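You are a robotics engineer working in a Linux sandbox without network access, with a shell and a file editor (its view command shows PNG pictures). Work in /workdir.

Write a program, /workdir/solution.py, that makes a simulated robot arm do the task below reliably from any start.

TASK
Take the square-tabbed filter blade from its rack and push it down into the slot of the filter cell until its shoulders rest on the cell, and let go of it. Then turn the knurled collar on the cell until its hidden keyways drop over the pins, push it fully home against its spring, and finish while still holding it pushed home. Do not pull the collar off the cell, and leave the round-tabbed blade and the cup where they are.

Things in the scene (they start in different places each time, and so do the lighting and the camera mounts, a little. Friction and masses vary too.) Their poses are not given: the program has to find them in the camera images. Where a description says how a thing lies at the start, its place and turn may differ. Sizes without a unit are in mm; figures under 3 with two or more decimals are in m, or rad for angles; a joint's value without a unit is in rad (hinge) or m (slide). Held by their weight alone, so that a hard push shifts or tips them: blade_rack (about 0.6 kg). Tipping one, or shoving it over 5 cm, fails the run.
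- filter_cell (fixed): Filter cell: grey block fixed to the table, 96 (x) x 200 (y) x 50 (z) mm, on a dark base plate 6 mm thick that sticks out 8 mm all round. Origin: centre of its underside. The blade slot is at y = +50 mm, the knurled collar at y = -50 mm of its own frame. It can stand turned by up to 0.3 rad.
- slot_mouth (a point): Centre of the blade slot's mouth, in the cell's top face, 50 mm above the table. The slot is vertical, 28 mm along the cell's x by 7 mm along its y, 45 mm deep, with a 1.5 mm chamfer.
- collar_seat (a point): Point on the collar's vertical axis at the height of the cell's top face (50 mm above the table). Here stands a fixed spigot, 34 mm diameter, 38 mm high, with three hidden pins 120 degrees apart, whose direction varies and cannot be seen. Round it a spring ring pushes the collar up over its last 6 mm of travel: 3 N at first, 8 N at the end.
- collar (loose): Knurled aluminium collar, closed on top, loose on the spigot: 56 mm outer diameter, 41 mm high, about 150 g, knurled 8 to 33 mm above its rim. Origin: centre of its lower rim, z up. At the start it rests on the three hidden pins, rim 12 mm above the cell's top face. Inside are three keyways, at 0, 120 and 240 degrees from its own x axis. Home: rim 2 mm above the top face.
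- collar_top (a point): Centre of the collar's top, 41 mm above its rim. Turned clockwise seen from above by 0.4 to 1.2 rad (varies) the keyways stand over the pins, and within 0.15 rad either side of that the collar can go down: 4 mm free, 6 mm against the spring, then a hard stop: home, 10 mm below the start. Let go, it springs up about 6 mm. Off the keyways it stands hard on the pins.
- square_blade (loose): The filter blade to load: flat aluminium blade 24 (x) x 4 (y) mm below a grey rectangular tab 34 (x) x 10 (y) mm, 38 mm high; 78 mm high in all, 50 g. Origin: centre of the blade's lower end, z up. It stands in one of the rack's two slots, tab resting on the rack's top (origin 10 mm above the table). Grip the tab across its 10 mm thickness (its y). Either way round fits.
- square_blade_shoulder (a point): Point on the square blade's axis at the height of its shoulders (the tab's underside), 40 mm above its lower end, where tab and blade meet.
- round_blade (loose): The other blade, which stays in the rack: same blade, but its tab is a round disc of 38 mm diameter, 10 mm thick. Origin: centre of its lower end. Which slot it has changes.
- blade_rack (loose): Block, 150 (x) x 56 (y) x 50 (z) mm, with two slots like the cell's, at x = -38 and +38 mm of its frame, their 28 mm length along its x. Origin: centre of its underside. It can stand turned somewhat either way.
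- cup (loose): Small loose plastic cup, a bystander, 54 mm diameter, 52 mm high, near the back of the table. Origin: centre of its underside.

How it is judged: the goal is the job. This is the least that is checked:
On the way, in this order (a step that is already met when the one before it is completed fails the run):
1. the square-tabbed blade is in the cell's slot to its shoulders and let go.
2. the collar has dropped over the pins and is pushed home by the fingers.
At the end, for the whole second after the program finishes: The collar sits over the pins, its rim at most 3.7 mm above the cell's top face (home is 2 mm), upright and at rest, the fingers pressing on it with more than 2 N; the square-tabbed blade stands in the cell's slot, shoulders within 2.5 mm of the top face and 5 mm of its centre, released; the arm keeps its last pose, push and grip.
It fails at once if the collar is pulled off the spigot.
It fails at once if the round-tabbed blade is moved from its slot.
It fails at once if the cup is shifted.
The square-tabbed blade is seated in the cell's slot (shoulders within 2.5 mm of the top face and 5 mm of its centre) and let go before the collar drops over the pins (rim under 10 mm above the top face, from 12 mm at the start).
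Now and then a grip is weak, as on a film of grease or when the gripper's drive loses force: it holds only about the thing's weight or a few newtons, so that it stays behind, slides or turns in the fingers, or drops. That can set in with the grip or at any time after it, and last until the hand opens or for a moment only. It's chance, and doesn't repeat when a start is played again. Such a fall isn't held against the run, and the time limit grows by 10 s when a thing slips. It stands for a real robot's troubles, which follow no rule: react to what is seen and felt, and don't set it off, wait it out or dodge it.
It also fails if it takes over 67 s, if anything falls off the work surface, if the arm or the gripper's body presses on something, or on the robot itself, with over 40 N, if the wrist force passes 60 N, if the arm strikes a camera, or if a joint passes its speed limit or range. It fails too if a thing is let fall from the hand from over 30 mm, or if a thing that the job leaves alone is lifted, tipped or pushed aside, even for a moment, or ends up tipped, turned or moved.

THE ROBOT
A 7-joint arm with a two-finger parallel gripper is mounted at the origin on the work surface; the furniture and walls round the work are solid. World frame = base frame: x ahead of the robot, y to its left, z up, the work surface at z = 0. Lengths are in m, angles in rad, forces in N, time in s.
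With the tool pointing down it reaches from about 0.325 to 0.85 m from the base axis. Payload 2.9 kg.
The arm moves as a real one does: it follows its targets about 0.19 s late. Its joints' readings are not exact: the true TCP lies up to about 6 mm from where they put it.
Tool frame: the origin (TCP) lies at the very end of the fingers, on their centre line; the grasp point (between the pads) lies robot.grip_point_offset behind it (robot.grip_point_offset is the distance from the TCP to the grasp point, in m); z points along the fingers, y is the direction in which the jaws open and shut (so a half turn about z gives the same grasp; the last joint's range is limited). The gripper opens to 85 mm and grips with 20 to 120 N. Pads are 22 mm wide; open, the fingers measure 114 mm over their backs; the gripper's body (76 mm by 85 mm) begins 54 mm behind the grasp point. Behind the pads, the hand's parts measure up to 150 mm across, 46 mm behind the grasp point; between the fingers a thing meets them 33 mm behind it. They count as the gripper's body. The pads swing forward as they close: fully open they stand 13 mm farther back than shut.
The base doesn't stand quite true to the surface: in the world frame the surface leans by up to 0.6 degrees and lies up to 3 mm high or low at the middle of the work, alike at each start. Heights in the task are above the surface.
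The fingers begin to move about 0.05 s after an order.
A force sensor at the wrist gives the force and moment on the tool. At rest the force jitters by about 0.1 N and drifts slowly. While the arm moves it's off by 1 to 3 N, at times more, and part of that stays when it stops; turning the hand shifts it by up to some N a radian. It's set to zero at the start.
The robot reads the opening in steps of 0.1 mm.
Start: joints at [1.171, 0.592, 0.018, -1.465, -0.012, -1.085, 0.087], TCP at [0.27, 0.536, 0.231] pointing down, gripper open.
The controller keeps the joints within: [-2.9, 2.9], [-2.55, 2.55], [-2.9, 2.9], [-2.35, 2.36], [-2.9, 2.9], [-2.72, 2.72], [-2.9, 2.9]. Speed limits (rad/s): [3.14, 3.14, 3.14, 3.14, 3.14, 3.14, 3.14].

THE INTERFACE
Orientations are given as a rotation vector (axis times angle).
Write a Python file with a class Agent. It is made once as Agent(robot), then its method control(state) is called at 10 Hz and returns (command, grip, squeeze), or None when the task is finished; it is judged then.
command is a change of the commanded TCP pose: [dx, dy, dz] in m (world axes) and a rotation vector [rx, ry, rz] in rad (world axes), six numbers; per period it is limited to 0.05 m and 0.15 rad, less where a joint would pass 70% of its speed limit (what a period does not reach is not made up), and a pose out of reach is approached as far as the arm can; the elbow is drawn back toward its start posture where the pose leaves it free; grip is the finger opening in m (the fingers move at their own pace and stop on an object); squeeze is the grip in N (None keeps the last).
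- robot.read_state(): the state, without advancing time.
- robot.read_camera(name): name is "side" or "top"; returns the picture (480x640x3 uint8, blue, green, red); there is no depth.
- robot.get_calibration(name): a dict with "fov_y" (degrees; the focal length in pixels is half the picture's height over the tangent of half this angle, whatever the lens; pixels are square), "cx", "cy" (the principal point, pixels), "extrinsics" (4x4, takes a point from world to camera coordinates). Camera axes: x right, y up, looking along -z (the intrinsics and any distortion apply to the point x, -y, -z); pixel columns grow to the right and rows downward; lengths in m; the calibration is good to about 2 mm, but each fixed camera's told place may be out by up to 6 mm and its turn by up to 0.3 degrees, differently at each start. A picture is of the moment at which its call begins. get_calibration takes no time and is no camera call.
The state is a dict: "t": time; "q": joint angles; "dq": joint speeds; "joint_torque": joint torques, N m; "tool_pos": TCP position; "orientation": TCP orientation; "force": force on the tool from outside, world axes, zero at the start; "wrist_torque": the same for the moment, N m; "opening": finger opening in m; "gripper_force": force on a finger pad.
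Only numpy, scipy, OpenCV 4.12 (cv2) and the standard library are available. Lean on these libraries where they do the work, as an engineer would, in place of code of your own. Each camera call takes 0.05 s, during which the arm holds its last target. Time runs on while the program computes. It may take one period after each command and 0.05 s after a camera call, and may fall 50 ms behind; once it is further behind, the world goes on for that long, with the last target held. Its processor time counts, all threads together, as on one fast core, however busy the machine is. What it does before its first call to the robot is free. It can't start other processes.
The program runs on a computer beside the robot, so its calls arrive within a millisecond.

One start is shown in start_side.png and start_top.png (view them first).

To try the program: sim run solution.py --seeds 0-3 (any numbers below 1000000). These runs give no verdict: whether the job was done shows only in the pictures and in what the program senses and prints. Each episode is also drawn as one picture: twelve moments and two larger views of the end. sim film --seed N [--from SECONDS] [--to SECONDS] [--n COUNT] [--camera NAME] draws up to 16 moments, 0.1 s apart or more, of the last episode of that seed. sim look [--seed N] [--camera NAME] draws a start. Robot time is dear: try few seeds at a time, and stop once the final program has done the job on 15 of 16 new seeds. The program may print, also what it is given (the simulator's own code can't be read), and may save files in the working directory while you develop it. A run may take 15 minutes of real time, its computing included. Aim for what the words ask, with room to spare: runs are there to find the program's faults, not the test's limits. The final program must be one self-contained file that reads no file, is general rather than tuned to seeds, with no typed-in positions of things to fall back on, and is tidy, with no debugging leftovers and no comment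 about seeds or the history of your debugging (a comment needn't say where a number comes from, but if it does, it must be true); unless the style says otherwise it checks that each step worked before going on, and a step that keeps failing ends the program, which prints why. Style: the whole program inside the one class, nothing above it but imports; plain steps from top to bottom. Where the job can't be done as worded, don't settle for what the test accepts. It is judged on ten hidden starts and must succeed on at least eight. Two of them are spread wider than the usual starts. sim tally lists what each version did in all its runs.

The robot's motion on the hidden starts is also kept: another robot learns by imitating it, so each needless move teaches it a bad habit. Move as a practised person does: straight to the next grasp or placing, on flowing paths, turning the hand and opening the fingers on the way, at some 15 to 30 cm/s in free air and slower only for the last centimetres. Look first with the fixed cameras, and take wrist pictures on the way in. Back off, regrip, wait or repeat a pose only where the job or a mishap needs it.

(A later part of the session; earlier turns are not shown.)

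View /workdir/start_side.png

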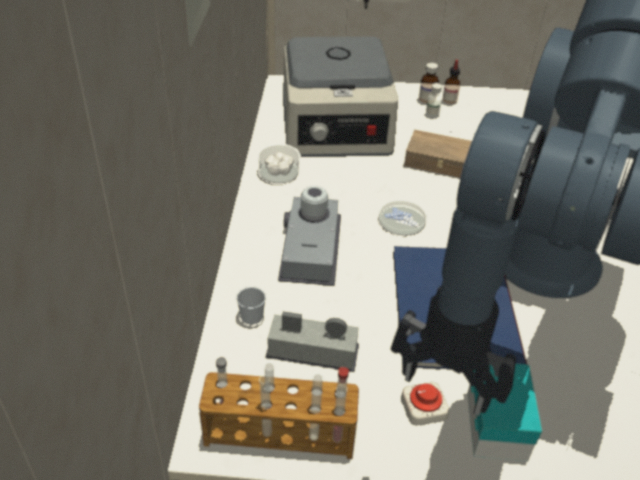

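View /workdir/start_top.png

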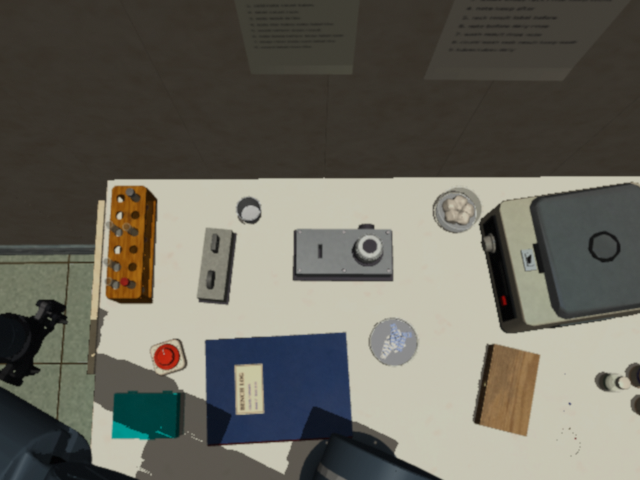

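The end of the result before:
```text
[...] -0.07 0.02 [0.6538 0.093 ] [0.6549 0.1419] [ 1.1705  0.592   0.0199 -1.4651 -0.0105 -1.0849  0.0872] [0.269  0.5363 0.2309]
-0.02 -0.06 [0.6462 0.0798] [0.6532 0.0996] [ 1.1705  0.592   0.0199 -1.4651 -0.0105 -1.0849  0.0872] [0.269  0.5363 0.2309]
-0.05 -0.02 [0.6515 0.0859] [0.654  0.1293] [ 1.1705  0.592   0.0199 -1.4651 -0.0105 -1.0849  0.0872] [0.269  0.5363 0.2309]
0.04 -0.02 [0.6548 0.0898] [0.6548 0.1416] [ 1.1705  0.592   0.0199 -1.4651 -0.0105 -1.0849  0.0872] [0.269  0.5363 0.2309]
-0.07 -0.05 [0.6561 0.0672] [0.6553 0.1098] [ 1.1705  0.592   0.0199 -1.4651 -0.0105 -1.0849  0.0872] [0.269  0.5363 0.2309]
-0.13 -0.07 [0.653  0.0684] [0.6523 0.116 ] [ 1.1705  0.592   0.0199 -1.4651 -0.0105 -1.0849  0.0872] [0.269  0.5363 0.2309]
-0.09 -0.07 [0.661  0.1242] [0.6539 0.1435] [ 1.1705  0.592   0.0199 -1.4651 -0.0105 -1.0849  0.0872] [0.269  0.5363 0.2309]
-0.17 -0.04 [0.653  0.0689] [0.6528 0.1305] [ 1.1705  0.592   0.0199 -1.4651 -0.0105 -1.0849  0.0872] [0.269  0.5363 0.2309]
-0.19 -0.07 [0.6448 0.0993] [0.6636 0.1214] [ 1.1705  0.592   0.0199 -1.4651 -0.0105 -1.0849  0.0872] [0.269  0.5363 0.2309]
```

```bash
cd /workdir; cat > dev/vis.py <<'E'
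import cv2, numpy as np
from scipy.optimize import least_squares
from scipy.spatial.transform import Rotation

class Vis:
    TOP=0.050
    def camera_matrix(self, cal):
        f = 240/np.tan(np.radians(cal["fov_y"])/2)
        K = np.array([[f,0,cal["cx"]-.5],[0,f,cal["cy"]-.5],[0,0,1]])
        return K@np.diag([1.,-1,-1])@np.asarray(cal["extrinsics"])[:3]
    @staticmethod
    def project(P, pts):
        h = np.asarray(pts)@P[:,:3].T+P[:,3]
        return h[...,:2]/h[...,2:]
    @staticmethod
    def turn(yaw):
        c,s=np.cos(yaw),np.sin(yaw)
        return np.array([[c,-s,0],[s,c,0],[0,0,1.]])
    def search(self, image, P):
        step=0.002; n=np.array([300,480])
        image=image.astype(np.float32)
        grey=image.mean(2)
        tint=image/np.median(image[grey>np.percentile(grey,85)],axis=0)
        colour=((tint.max(2)-tint.min(2))/(tint.max(2)+.1)).astype(np.float32)
        layers=np.dstack([np.log(grey+20),colour])
        best={}
        for yaw in np.arange(-.8,.81,.04):
            R=self.turn(yaw)
            origin=np.array([.52,.03,self.TOP])-R@np.r_[n*step/2,0]
            H=P@np.vstack([np.c_[R[:,0]*step,R[:,1]*step,origin],[0,0,1]])
            flat,col=cv2.split(cv2.warpPerspective(layers,H,tuple(n),flags=cv2.INTER_LINEAR|cv2.WARP_INVERSE_MAP))
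            gx=cv2.Sobel(flat,-1,1,0)/8; gy=cv2.Sobel(flat,-1,0,1)/8
            ex=np.clip((abs(gx)-abs(gy))/.08,0,1); ey=np.clip((abs(gy)-abs(gx))/.08,0,1)
            for name,(w,h) in (('cell',(48,100)),('rack',(75,28))):
                a=cv2.blur(ex,(1,h-3)); b=cv2.blur(ey,(w-3,1))
                sides=np.roll(a,w//2,1)*np.roll(a,w//2-w,1)*np.roll(b,h//2,0)*np.roll(b,h//2-h,0)
                score=np.sqrt(np.sqrt(np.maximum(sides,0)))-cv2.blur(col,(w,h))
                if name=='cell':
                    score+=np.roll(np.clip(cv2.blur(flat,(14,11))-cv2.blur(flat,(14,3)),0,.3),-25,0)
                _,v,_,(i,j)=cv2.minMaxLoc(score)
                if v>best.get(name,(-9,))[0]:
                    best[name]=(v,np.r_[(origin+R@[i*step,j*step,0])[:2],yaw])
        return best
E
cat > dev/t1.py <<'E'
import pickle,glob,cv2,numpy as np,time,sys
sys.path.insert(0,'dev');from vis import Vis
cv2.setNumThreads(1)
np.set_printoptions(precision=4,suppress=True,linewidth=150)
V=Vis();out=[]
for f in sorted(glob.glob('data/g*.pkl')):
    d=pickle.load(open(f,'rb'));P=V.camera_matrix(d['top_cal']);t=time.time()
    b=V.search(d['top'][0],P);print(b,time.time()-t)
    im=cv2.resize(d['top'][0],None,fx=2,fy=2,interpolation=cv2.INTER_CUBIC)
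    for n,(w,h) in (('cell',(.048,.1)),('rack',(.075,.028))):
        p=b[n][1];c=np.array([[w,h,0],[-w,h,0],[-w,-h,0],[w,-h,0]])@V.turn(p[2]).T+[p[0],p[1],.05]
        cv2.polylines(im,[np.int32(V.project(P,c)*2+1)],True,(0,0,255))
    out.append(im[320:660,300:940])
cv2.imwrite('pics/t.png',np.vstack([np.hstack(out[i:i+3]) for i in range(0,12,3)]))
E
python3 dev/t1.py
```

View /workdir/pics/t.png

```text
{'cell': (1.1969295740127563, array([ 0.4645,  0.0543, -0.28  ])), 'rack': (0.9203053712844849, array([ 0.5276,  0.2772, -0.36  ]))} 0.4649941921234131
{'cell': (1.1740398406982422, array([ 0.4408, -0.0635,  0.28  ])), 'rack': (0.9588007926940918, array([ 0.5269,  0.2013, -0.24  ]))} 0.4087352752685547
{'cell': (1.0843794345855713, array([ 0.5291, -0.0505, -0.24  ])), 'rack': (0.962884247303009, array([0.4211, 0.3037, 0.16  ]))} 0.40561985969543457
{'cell': (1.1946086883544922, array([ 0.4634, -0.0063,  0.04  ])), 'rack': (0.9246696829795837, array([0.4682, 0.2413, 0.36  ]))} 0.39934206008911133
{'cell': (1.2107009887695312, array([ 0.472 , -0.0818, -0.24  ])), 'rack': (0.8742551207542419, array([ 0.5378,  0.3254, -0.32  ]))} 0.39282965660095215
{'cell': (1.1985247135162354, array([ 0.4309,  0.0931, -0.12  ])), 'rack': (0.8428165316581726, array([ 0.4386,  0.2975, -0.04  ]))} 0.38462233543395996
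{'cell': (1.1909637451171875, array([ 0.544,  0.004, -0.08 ])), 'rack': (0.9314221739768982, array([ 0.5177,  0.277 , -0.08  ]))} 0.3926582336425781
{'cell': (1.2449747323989868, array([ 0.4736,  0.0314, -0.16  ])), 'rack': (0.9683868885040283, array([ 0.5071,  0.2058, -0.36  ]))} 0.39119887351989746
{'cell': (1.1397223472595215, array([ 0.4908, -0.0274,  0.16  ])), 'rack': (0.7911796569824219, array([0.5084, 0.1696, 0.04  ]))} 0.39040064811706543
{'cell': (1.2496432065963745, array([ 0.5092, -0.0163,  0.16  ])), 'rack': (0.9063228368759155, array([ 0.4861,  0.2351, -0.36  ]))} 0.39777612686157227
{'cell': (1.1976921558380127, array([ 0.4011, -0.1336, -0.2   ])), 'rack': (0.9516985416412354, array([0.5381, 0.329 , 0.04  ]))} 0.3937418460845947
{'cell': (1.1374049186706543, array([ 0.4099, -0.1069, -0.28  ])), 'rack': (0.8455780744552612, array([0.5441, 0.3272, 0.04  ]))} 0.40750956535339355
```

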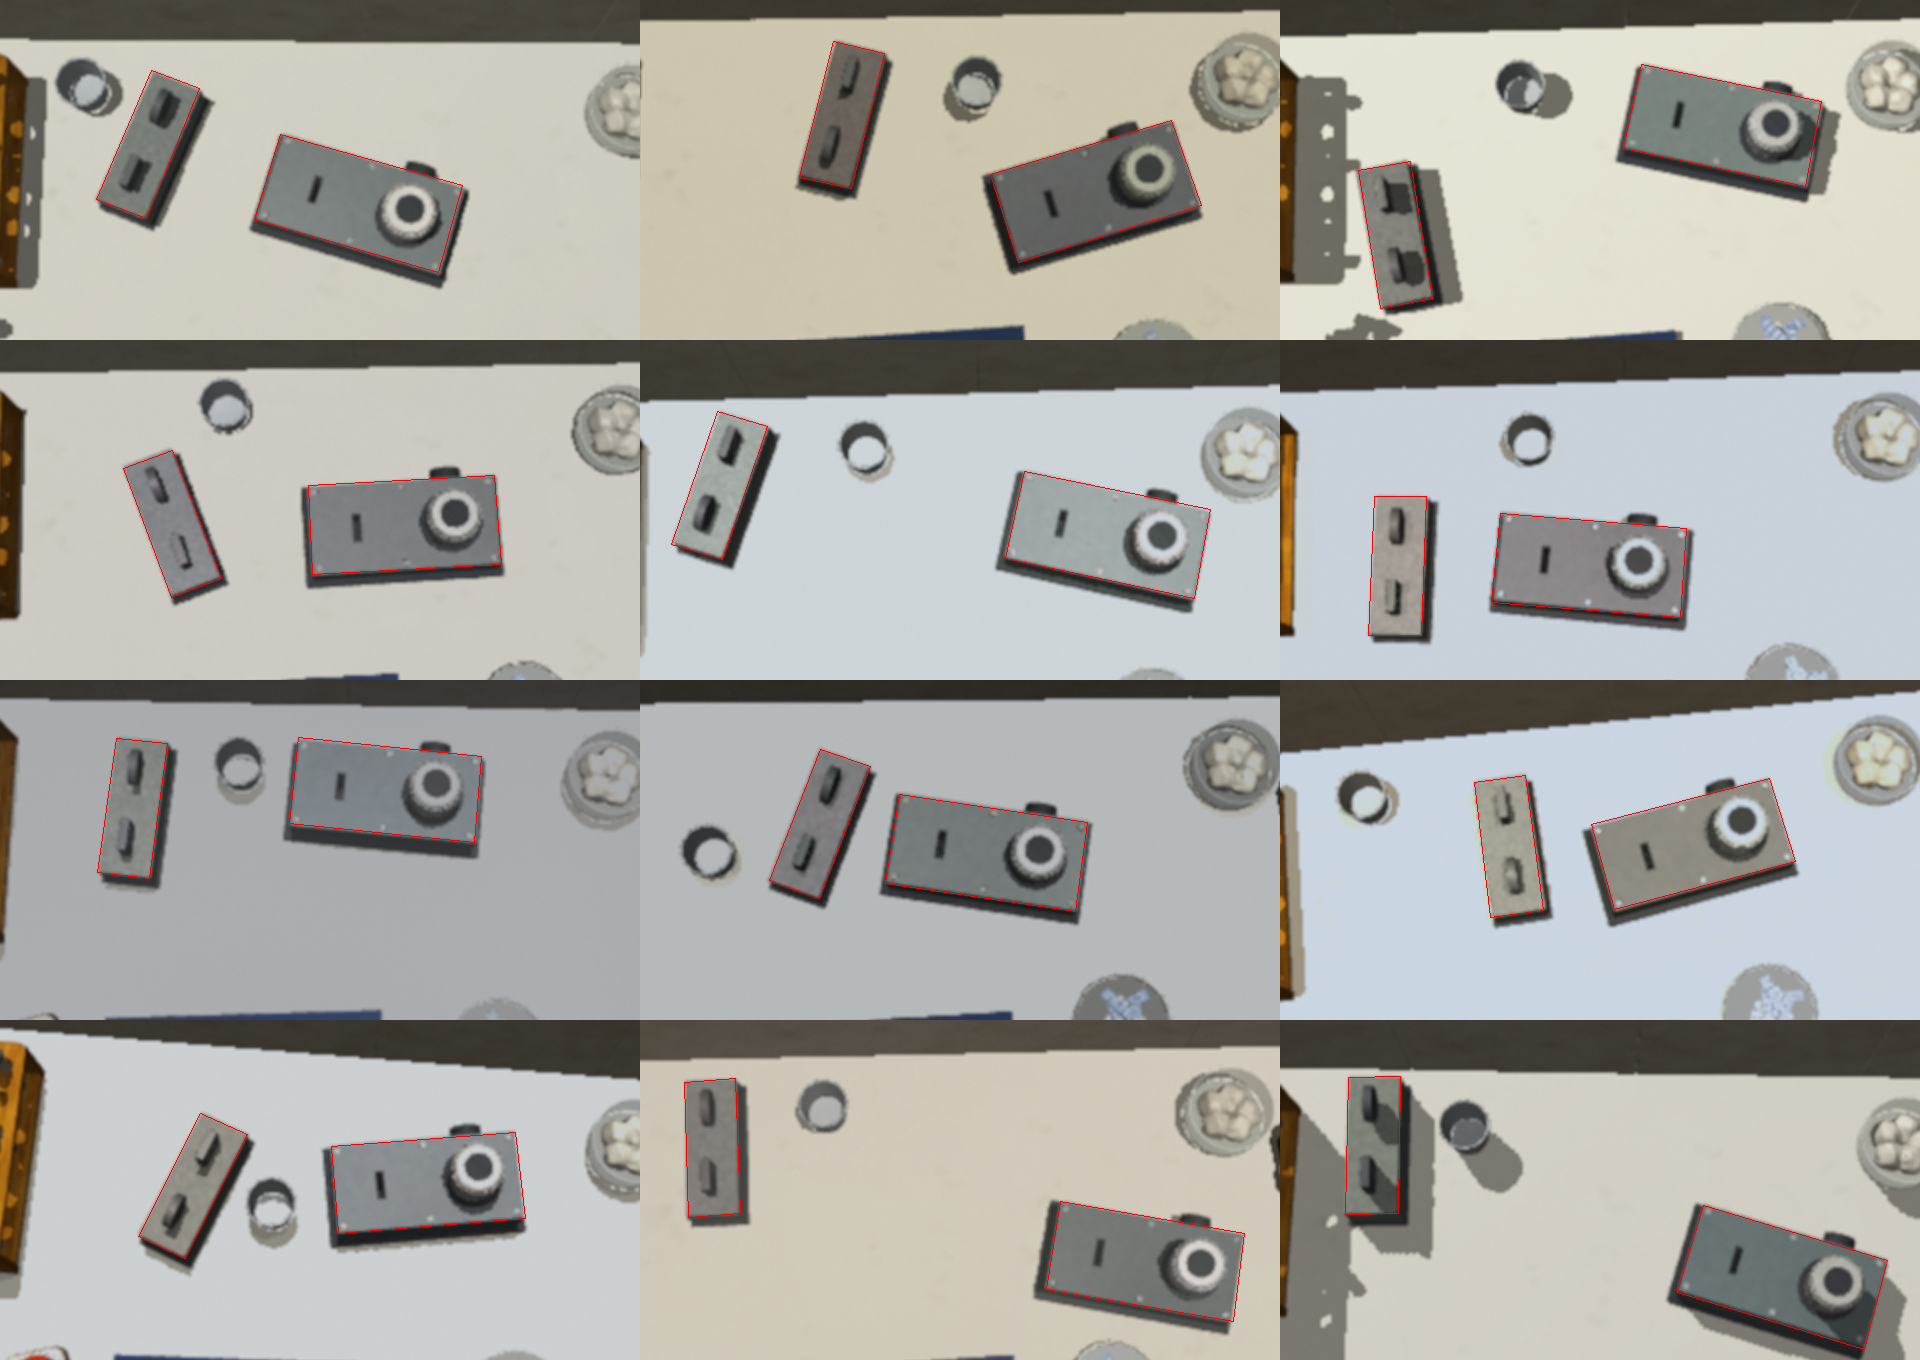

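```bash
cd /workdir; mkdir -p logs; cat dev/vis.py > dev/ex1.py; cat >> dev/ex1.py <<'E'
import pickle
class Agent(Vis):
    def __init__(s, robot):
        s.r=robot; s.log=[]; s.pics=[]
        s.st=robot.read_state()
        s.P={n:s.camera_matrix(robot.get_calibration(n)) for n in ('side','top')}
        s.pos=s.st['tool_pos'].copy(); s.rot=Rotation.from_rotvec(s.st['orientation']); s.grip=.085
        s.g=s.job()
    def control(s,st):
        s.st=st; s.log.append(dict(st,cmd=s.pos.copy(),grip=s.grip))
        c=next(s.g,None)
        if c is None: pickle.dump(dict(log=s.log,pics=s.pics,P=s.P,b=s.b),open('/workdir/logs/ex1.pkl','wb'))
        return c
    def snap(s):
        for n in ('side','top'):
            st=s.r.read_state(); s.pics.append((n,st,s.r.read_camera(n)))
    def cmd(s,p,R):
        c=np.r_[p-s.pos,(R*s.rot.inv()).as_rotvec()]; s.pos=np.array(p); s.rot=R
        return c,s.grip,40
    def go(s,p,yaw,T,snap=0):
        R1=Rotation.from_euler('z',yaw)*Rotation.from_euler('x',np.pi); R0=s.rot;p0=s.pos.copy();rv=(R1*R0.inv()).as_rotvec()
        n=int(T*10)
        for i in range(1,n+1):
            u=i/n;u=u**3*(10-15*u+6*u*u)
            if snap and i%snap==0: s.snap()
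            yield s.cmd(p0+(np.array(p)-p0)*u,Rotation.from_rotvec(rv*u)*R0)
    def wait(s,n):
        for i in range(n): yield s.cmd(s.pos,s.rot)
    def job(s):
        s.snap()
        s.b=s.search(s.pics[1][2],s.P['top'])
        rk=s.b['rack'][1];ce=s.b['cell'][1]
        p=np.r_[rk[:2],0]+s.turn(rk[2])@[-.038,0,.12]
        s.grip=.035
        yield from s.go(p,rk[2],2.5,4)
        yield from s.wait(6); s.snap()
        s.grip=0
        yield from s.go(np.r_[ce[:2],0]+s.turn(ce[2])@[0,.075,.12],ce[2],1.6)
        yield from s.go(s.pos-[0,0,.055],ce[2],.8)
        yield from s.wait(5); s.snap()
        f0=s.st['force'][2]
        while s.st['force'][2]-f0<8 and s.pos[2]>.035:
            yield s.cmd(s.pos-[0,0,.0004],s.rot)
        yield from s.wait(10); s.snap()
        yield from s.go(s.pos+[0,0,.02],ce[2],.8)
        yield from s.wait(5)
E
sim run dev/ex1.py --seeds 0; cat > dev/v1.py <<'E'
import pickle,cv2,numpy as np
np.set_printoptions(precision=2,suppress=True,linewidth=170)
d=pickle.load(open('logs/ex1.pkl','rb'))
for l in d['log']: print('%.2f'%l['t'],l['cmd']*1e3,(l['tool_pos']-l['cmd'])*1e3,l['force'],'%.1f'%(l['opening']*1e3))
ims=[]
for n,st,im in d['pics']:
    im=im.copy();h=d['P'][n]@np.r_[st['tool_pos'],1];cv2.circle(im,tuple(np.int32(h[:2]/h[2]+.5)),2,(0,0,255),-1);ims.append(im)
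cv2.imwrite('pics/t.png',np.vstack([np.hstack(ims[i:i+4]) for i in range(4,20,4)]))
E
python3 dev/v1.py
```

View /workdir/pics/t.png

```text
seed 0: ran (14.97 s, 0.28 s of it while the program computed)
  peaks (forces smoothed over 0.04 s; joint_speed as a share of its limit): {'wrist_N': 23.25, 'joint_speed': 0.15}
seed 0 drawn, picture: /workdir/pics/film_13_0.png
1 run
0.00 [268.97 536.3  230.91] [0. 0. 0.] [0. 0. 0.] 85.4
0.47 [269.1  536.15 230.85] [-0.12  0.29  0.21] [-0.08 -0.15 -0.19] 79.9
0.57 [269.97 535.19 230.41] [-0.94  1.2   0.64] [-0.02 -0.03 -0.19] 66.2
0.68 [272.16 532.78 229.33] [-3.18  3.65  1.73] [-0.19  0.03  0.14] 51.6
0.88 [276.05 528.5  227.39] [-4.37  6.02  4.21] [0.28 0.03 0.05] 35.0
0.97 [281.88 522.07 224.49] [-7.68 12.71  7.24] [-0.41  1.17  0.26] 35.0
1.07 [289.76 513.38 220.57] [-10.78  15.67   8.85] [0.07 0.8  0.25] 35.0
1.18 [299.67 502.48 215.65] [-14.03  17.97  10.53] [ 0.59 -0.41  0.06] 35.0
1.38 [311.46 489.48 209.78] [-10.87  14.72  11.59] [ 1.76 -0.32 -0.24] 35.0
1.48 [324.92 474.65 203.09] [-19.35  24.58  14.89] [0.88 0.77 0.8 ] 35.0
1.57 [339.76 458.29 195.7 ] [-23.05  27.78  15.  ] [ 1.8  -0.33 -0.15] 35.0
1.68 [355.63 440.81 187.82] [-25.37  30.29  15.82] [ 2.56 -1.32  0.1 ] 35.0
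1.88 [372.13 422.64 179.61] [-17.52  20.71  11.62] [ 4.36 -2.71 -0.1 ] 35.0
1.98 [388.84 404.23 171.3 ] [-26.4   31.95  15.35] [ 3.3  -1.55  0.36] 35.0
2.08 [405.33 386.05 163.1 ] [-27.85  33.88  16.64] [ 4.78 -2.79  0.01] 35.0
2.17 [421.2  368.57 155.21] [-27.51  33.33  16.31] [ 4.52 -3.54  0.09] 35.0
2.38 [436.04 352.22 147.83] [-16.89  19.67   9.78] [ 5.82 -5.95 -0.38] 35.0
2.48 [449.5  337.39 141.13] [-22.99  27.17  12.3 ] [ 5.11 -3.87  0.17] 35.0
2.58 [461.3  324.39 135.27] [-23.14  24.72  11.63] [ 6.2  -5.96  0.45] 35.0
2.67 [471.2  313.48 130.34] [-22.56  19.54   8.76] [ 6.96 -6.46 -0.48] 35.0
2.88 [479.08 304.8  126.42] [-13.26   7.94   3.11] [ 6.99 -8.38 -0.54] 35.0
2.98 [484.91 298.37 123.52] [-12.41  12.1    5.16] [ 6.62 -7.15  0.33] 35.0
3.08 [488.8  294.09 121.59] [-8.7   9.38  4.85] [ 7.05 -7.69  0.46] 35.0
3.17 [490.99 291.68 120.5 ] [-5.13  4.85  3.15] [ 6.67 -8.56 -0.65] 35.0
3.38 [491.86 290.72 120.07] [ 0.32 -1.83  1.83] [ 6.7  -9.51  0.03] 35.0
3.48 [492.   290.57 120.  ] [-0.1   0.35  0.66] [ 6.33 -8.33 -0.15] 35.0
3.58 [492.   290.57 120.  ] [ 1.29  0.43 -0.06] [ 6.63 -8.8   0.02] 35.0
3.67 [492.   290.57 120.  ] [ 2.29  0.73 -1.  ] [ 6.46 -8.68 -0.19] 35.0
3.77 [492.   290.57 120.  ] [ 3.28  1.26 -1.79] [ 7.11 -8.5   0.22] 35.0
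3.88 [492.   290.57 120.  ] [ 1.82  0.17 -2.64] [ 6.64 -8.84 -0.36] 35.0
3.98 [492.   290.57 120.  ] [ 1.43 -0.33 -1.34] [ 6.63 -8.87 -0.01] 35.0
4.08 [492.   290.57 120.  ] [ 1.63 -0.2   0.03] [ 6.7  -8.67  0.24] 35.0
4.28 [491.98 290.2  120.  ] [1.33 0.05 0.56] [ 6.78 -8.63  0.05] 29.0
4.38 [491.89 287.93 120.  ] [1.31 2.03 0.31] [ 6.72 -8.49 -0.09] 14.2
4.47 [491.67 282.56 120.  ] [1.28 6.28 0.07] [ 6.85 -8.05 -0.26] 0.6
4.58 [491.3  273.57 120.  ] [ 1.46 11.92  0.08] [ 6.72 -8.19 -0.16] 0.0
4.67 [490.79 261.01 120.  ] [ 1.8  17.9   0.22] [ 6.66 -8.57 -0.16] 0.0
4.78 [490.15 245.37 120.  ] [ 2.17 23.46  0.38] [ 6.38 -8.69  0.12] 0.0
4.88 [489.41 227.5  120.  ] [ 2.51 27.94  0.55] [ 6.72 -8.68 -0.02] 0.0
4.97 [488.64 208.46 120.  ] [ 2.8  30.87  0.71] [ 6.81 -8.72 -0.12] 0.0
5.08 [487.86 189.41 120.  ] [ 3.03 32.05  0.93] [ 6.77 -8.78 -0.75] 0.0
5.17 [487.12 171.54 120.  ] [ 3.12 31.19  1.14] [ 6.44 -9.5  -0.5 ] 0.0
5.28 [486.48 155.91 120.  ] [ 3.06 28.33  1.33] [ 6.71 -9.02 -0.2 ] 0.0
5.38 [485.97 143.35 120.  ] [ 2.87 23.76  1.48] [ 6.63 -8.22  0.11] 0.0
5.47 [485.6  134.36 120.  ] [ 2.58 17.97  1.59] [ 6.56 -8.55  0.17] 0.0
5.58 [485.38 128.99 120.  ] [ 2.26 11.95  1.5 ] [ 6.54 -8.49  0.26] 0.0
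5.67 [485.29 126.71 120.  ] [1.8  6.61 1.05] [ 7.13 -8.43  0.29] 0.0
5.78 [485.27 126.35 120.  ] [1.4  2.55 0.64] [ 6.78 -8.51  0.27] 0.0
5.88 [485.27 126.35 119.12] [1.2  0.71 1.28] [ 6.78 -8.3   0.18] 0.0
5.97 [485.27 126.35 114.31] [1.26 0.28 5.66] [ 6.75 -8.09  0.23] 0.0
6.08 [485.27 126.35 104.86] [ 2.13  0.55 14.23] [ 6.59 -7.89  0.27] 0.0
6.17 [485.27 126.35  92.5 ] [ 4.37  1.11 24.24] [ 6.67 -8.07  1.85] 0.0
6.28 [485.27 126.35  80.14] [ 4.38  0.65 26.29] [ 6.22 -8.06  0.75] 0.0
6.38 [485.27 126.35  70.69] [ 2.73 -0.52 21.1 ] [ 7.05 -8.07 -0.31] 0.0
6.47 [485.27 126.35  65.88] [ 1.32 -1.59 12.69] [ 6.46 -8.02 -0.18] 0.0
6.58 [485.27 126.35  65.  ] [ 0.4  -1.41  4.89] [ 6.25 -8.17 -0.74] 0.0
6.67 [485.27 126.35  65.  ] [ 0.62 -1.2   1.42] [ 6.68 -8.03 -0.12] 0.0
6.78 [485.27 126.35  65.  ] [ 1.32 -0.8   1.07] [ 6.69 -8.12  0.18] 0.0
6.88 [485.27 126.35  65.  ] [ 1.37 -0.58  0.78] [ 6.59 -8.1  -0.01] 0.0
6.97 [485.27 126.35  65.  ] [ 1.25 -0.41  0.63] [ 6.67 -7.88  0.14] 0.0
7.08 [485.27 126.35  65.  ] [ 1.07 -0.32  0.42] [ 6.65 -7.96  0.06] 0.0
7.28 [485.27 126.35  64.6 ] [ 0.84 -0.18  0.6 ] [ 6.73 -7.93 -0.08] 0.0
7.38 [485.27 126.35  64.2 ] [ 0.87 -0.09  0.89] [ 7.   -7.97 -0.03] 0.0
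7.47 [485.27 126.35  63.8 ] [0.91 0.05 1.13] [ 6.76 -7.97 -0.06] 0.0
7.58 [485.27 126.35  63.4 ] [0.97 0.19 1.35] [ 6.79 -7.95 -0.05] 0.0
7.67 [485.27 126.35  63.  ] [1.06 0.34 1.59] [ 6.71 -8.    0.03] 0.0
7.78 [485.27 126.35  62.6 ] [1.4  0.07 1.9 ] [ 6.82 -7.9   0.23] 0.0
7.88 [485.27 126.35  62.2 ] [ 1.13 -0.2   1.31] [ 6.83 -7.74 -0.05] 0.0
7.97 [485.27 126.35  61.8 ] [ 0.89 -0.37  0.92] [ 6.63 -8.1  -0.06] 0.0
8.07 [485.27 126.35  61.4 ] [ 0.92 -0.45  0.88] [ 6.95 -7.81  0.02] 0.0
8.18 [485.27 126.35  61.  ] [ 1.02 -0.46  1.  ] [ 6.85 -7.88  0.12] 0.0
8.28 [485.27 126.35  60.6 ] [ 1.06 -0.45  1.06] [ 6.92 -7.95  0.02] 0.0
8.38 [485.27 126.35  60.2 ] [ 1.07 -0.46  1.08] [ 6.82 -8.11 -0.15] 0.0
8.47 [485.27 126.35  59.8 ] [ 1.07 -0.47  1.07] [ 6.7  -8.12  0.3 ] 0.0
8.57 [485.27 126.35  59.4 ] [ 1.07 -0.48  1.06] [ 6.75 -8.15  0.02] 0.0
8.68 [485.27 126.35  59.  ] [ 1.07 -0.49  1.06] [ 6.69 -8.16 -0.03] 0.0
8.78 [485.27 126.35  58.6 ] [ 1.07 -0.49  1.07] [ 7.13 -8.11  0.05] 0.0
8.88 [485.27 126.35  58.2 ] [ 1.07 -0.48  1.06] [ 6.71 -8.2  -0.15] 0.0
8.97 [485.27 126.35  57.8 ] [ 1.07 -0.49  1.06] [ 6.77 -8.36  0.11] 0.0
9.07 [485.27 126.35  57.4 ] [ 1.07 -0.48  1.07] [ 6.69 -8.17  0.21] 0.0
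9.18 [485.27 126.35  57.  ] [ 1.07 -0.49  1.06] [ 6.64 -8.15  0.3 ] 0.0
9.28 [485.27 126.35  56.6 ] [ 1.07 -0.49  1.06] [ 6.7  -7.97  0.33] 0.0
9.38 [485.27 126.35  56.2 ] [ 1.07 -0.49  1.06] [ 6.83 -8.03  0.27] 0.0
9.47 [485.27 126.35  55.8 ] [ 1.07 -0.49  1.06] [ 6.83 -8.09  0.13] 0.0
9.57 [485.27 126.35  55.4 ] [ 1.08 -0.49  1.07] [ 6.78 -8.14  0.  ] 0.0
9.68 [485.27 126.35  55.  ] [ 1.07 -0.49  1.07] [ 6.63 -8.36  0.16] 0.0
9.78 [485.27 126.35  54.6 ] [ 1.07 -0.49  1.06] [ 6.62 -8.22  0.2 ] 0.0
9.88 [485.27 126.35  54.2 ] [ 1.07 -0.49  1.06] [ 6.68 -8.09  0.06] 0.0
9.97 [485.27 126.35  53.8 ] [ 1.07 -0.49  1.07] [ 6.52 -8.17  0.17] 0.0
10.07 [485.27 126.35  53.4 ] [ 1.08 -0.48  1.07] [ 6.52 -8.15  0.32] 0.0
10.18 [485.27 126.35  53.  ] [ 1.08 -0.49  1.07] [ 6.8  -8.11  0.27] 0.0
10.28 [485.27 126.35  52.6 ] [ 1.08 -0.49  1.06] [ 6.7  -8.32  0.18] 0.0
10.38 [485.27 126.35  52.2 ] [ 1.07 -0.48  1.07] [ 6.81 -8.2   0.19] 0.0
10.47 [485.27 126.35  51.8 ] [ 1.07 -0.49  1.06] [ 6.81 -8.25  0.27] 0.0
10.57 [485.27 126.35  51.4 ] [ 1.07 -0.49  1.06] [ 6.58 -8.16  0.25] 0.0
10.68 [485.27 126.35  51.  ] [ 1.07 -0.49  1.06] [ 6.74 -8.09  0.28] 0.0
10.78 [485.27 126.35  50.6 ] [ 1.08 -0.48  1.07] [ 6.71 -8.09  0.21] 0.0
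10.88 [485.27 126.35  50.2 ] [ 1.07 -0.48  1.06] [ 6.75 -8.1   0.23] 0.0
10.97 [485.27 126.35  49.8 ] [ 1.07 -0.49  1.07] [ 6.76 -8.28  0.23] 0.0
11.07 [485.27 126.35  49.4 ] [ 1.07 -0.49  1.07] [ 6.59 -8.01 -0.05] 0.0
11.18 [485.27 126.35  49.  ] [ 1.08 -0.49  1.26] [ 5.54 -7.58  4.86] 0.0
11.28 [485.27 126.35  48.6 ] [ 1.09 -0.48  1.62] [ 3.66 -7.05 11.7 ] 0.0
11.38 [485.27 126.35  48.6 ] [ 1.09 -0.49  1.6 ] [ 2.46 -6.89 17.06] 0.0
11.47 [485.27 126.35  48.6 ] [ 1.1  -0.49  1.6 ] [ 1.97 -6.57 19.3 ] 0.0
11.57 [485.27 126.35  48.6 ] [ 1.09 -0.49  1.59] [ 1.73 -6.67 20.02] 0.0
11.68 [485.27 126.35  48.6 ] [ 1.1  -0.48  1.59] [ 1.64 -6.88 20.38] 0.0
11.78 [485.27 126.35  48.6 ] [ 1.09 -0.49  1.59] [ 1.83 -6.6  20.76] 0.0
11.88 [485.27 126.35  48.6 ] [ 1.1  -0.49  1.59] [ 1.62 -6.76 20.93] 0.0
11.97 [485.27 126.35  48.6 ] [ 1.1  -0.48  1.59] [ 1.71 -6.91 21.09] 0.0
12.07 [485.27 126.35  48.6 ] [ 1.1  -0.48  1.59] [ 1.63 -6.56 21.49] 0.0
12.18 [485.27 126.35  48.6 ] [ 1.1  -0.48  1.59] [ 1.64 -6.87 21.7 ] 0.0
12.28 [485.27 126.35  48.6 ] [ 1.1  -0.48  1.59] [ 1.69 -6.93 21.78] 0.0
12.47 [485.27 126.35  48.92] [ 1.1  -0.48  1.27] [ 1.5  -6.69 22.39] 0.0
12.57 [485.27 126.35  50.67] [ 1.1  -0.49 -0.49] [ 1.63 -6.79 22.36] 0.0
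12.68 [485.27 126.35  54.1 ] [ 1.1  -0.5  -3.92] [ 0.93 -5.6  22.07] 0.0
12.78 [485.27 126.35  58.6 ] [ 1.11 -0.5  -8.41] [ 0.33 -4.65 22.39] 0.0
12.88 [485.27 126.35  63.1 ] [  1.1   -0.51 -12.85] [ 2.75 -5.62  8.76] 0.0
12.97 [485.27 126.35  66.53] [  0.09  -1.25 -14.04] [ 7.13 -8.69 -0.04] 0.0
13.07 [485.27 126.35  68.28] [ -1.79  -1.06 -10.68] [ 6.76 -7.87 -0.35] 0.0
13.18 [485.27 126.35  68.6 ] [-1.35 -0.74 -5.53] [ 6.81 -7.99  0.47] 0.0
13.28 [485.27 126.35  68.6 ] [-1.34 -0.79 -2.54] [ 6.72 -7.8  -0.3 ] 0.0
13.38 [485.27 126.35  68.6 ] [-1.05 -2.21 -1.3 ] [ 6.48 -8.27 -0.11] 0.0
13.47 [485.27 126.35  68.6 ] [ 0.4  -1.97 -0.66] [ 6.44 -7.97  0.11] 0.0
13.57 [485.27 126.35  68.6 ] [ 0.56 -1.51 -0.45] [ 6.59 -8.14 -0.21] 0.0
13.68 [485.27 126.35  68.6 ] [ 0.54 -0.91 -0.38] [ 6.63 -8.03  0.02] 0.0
```

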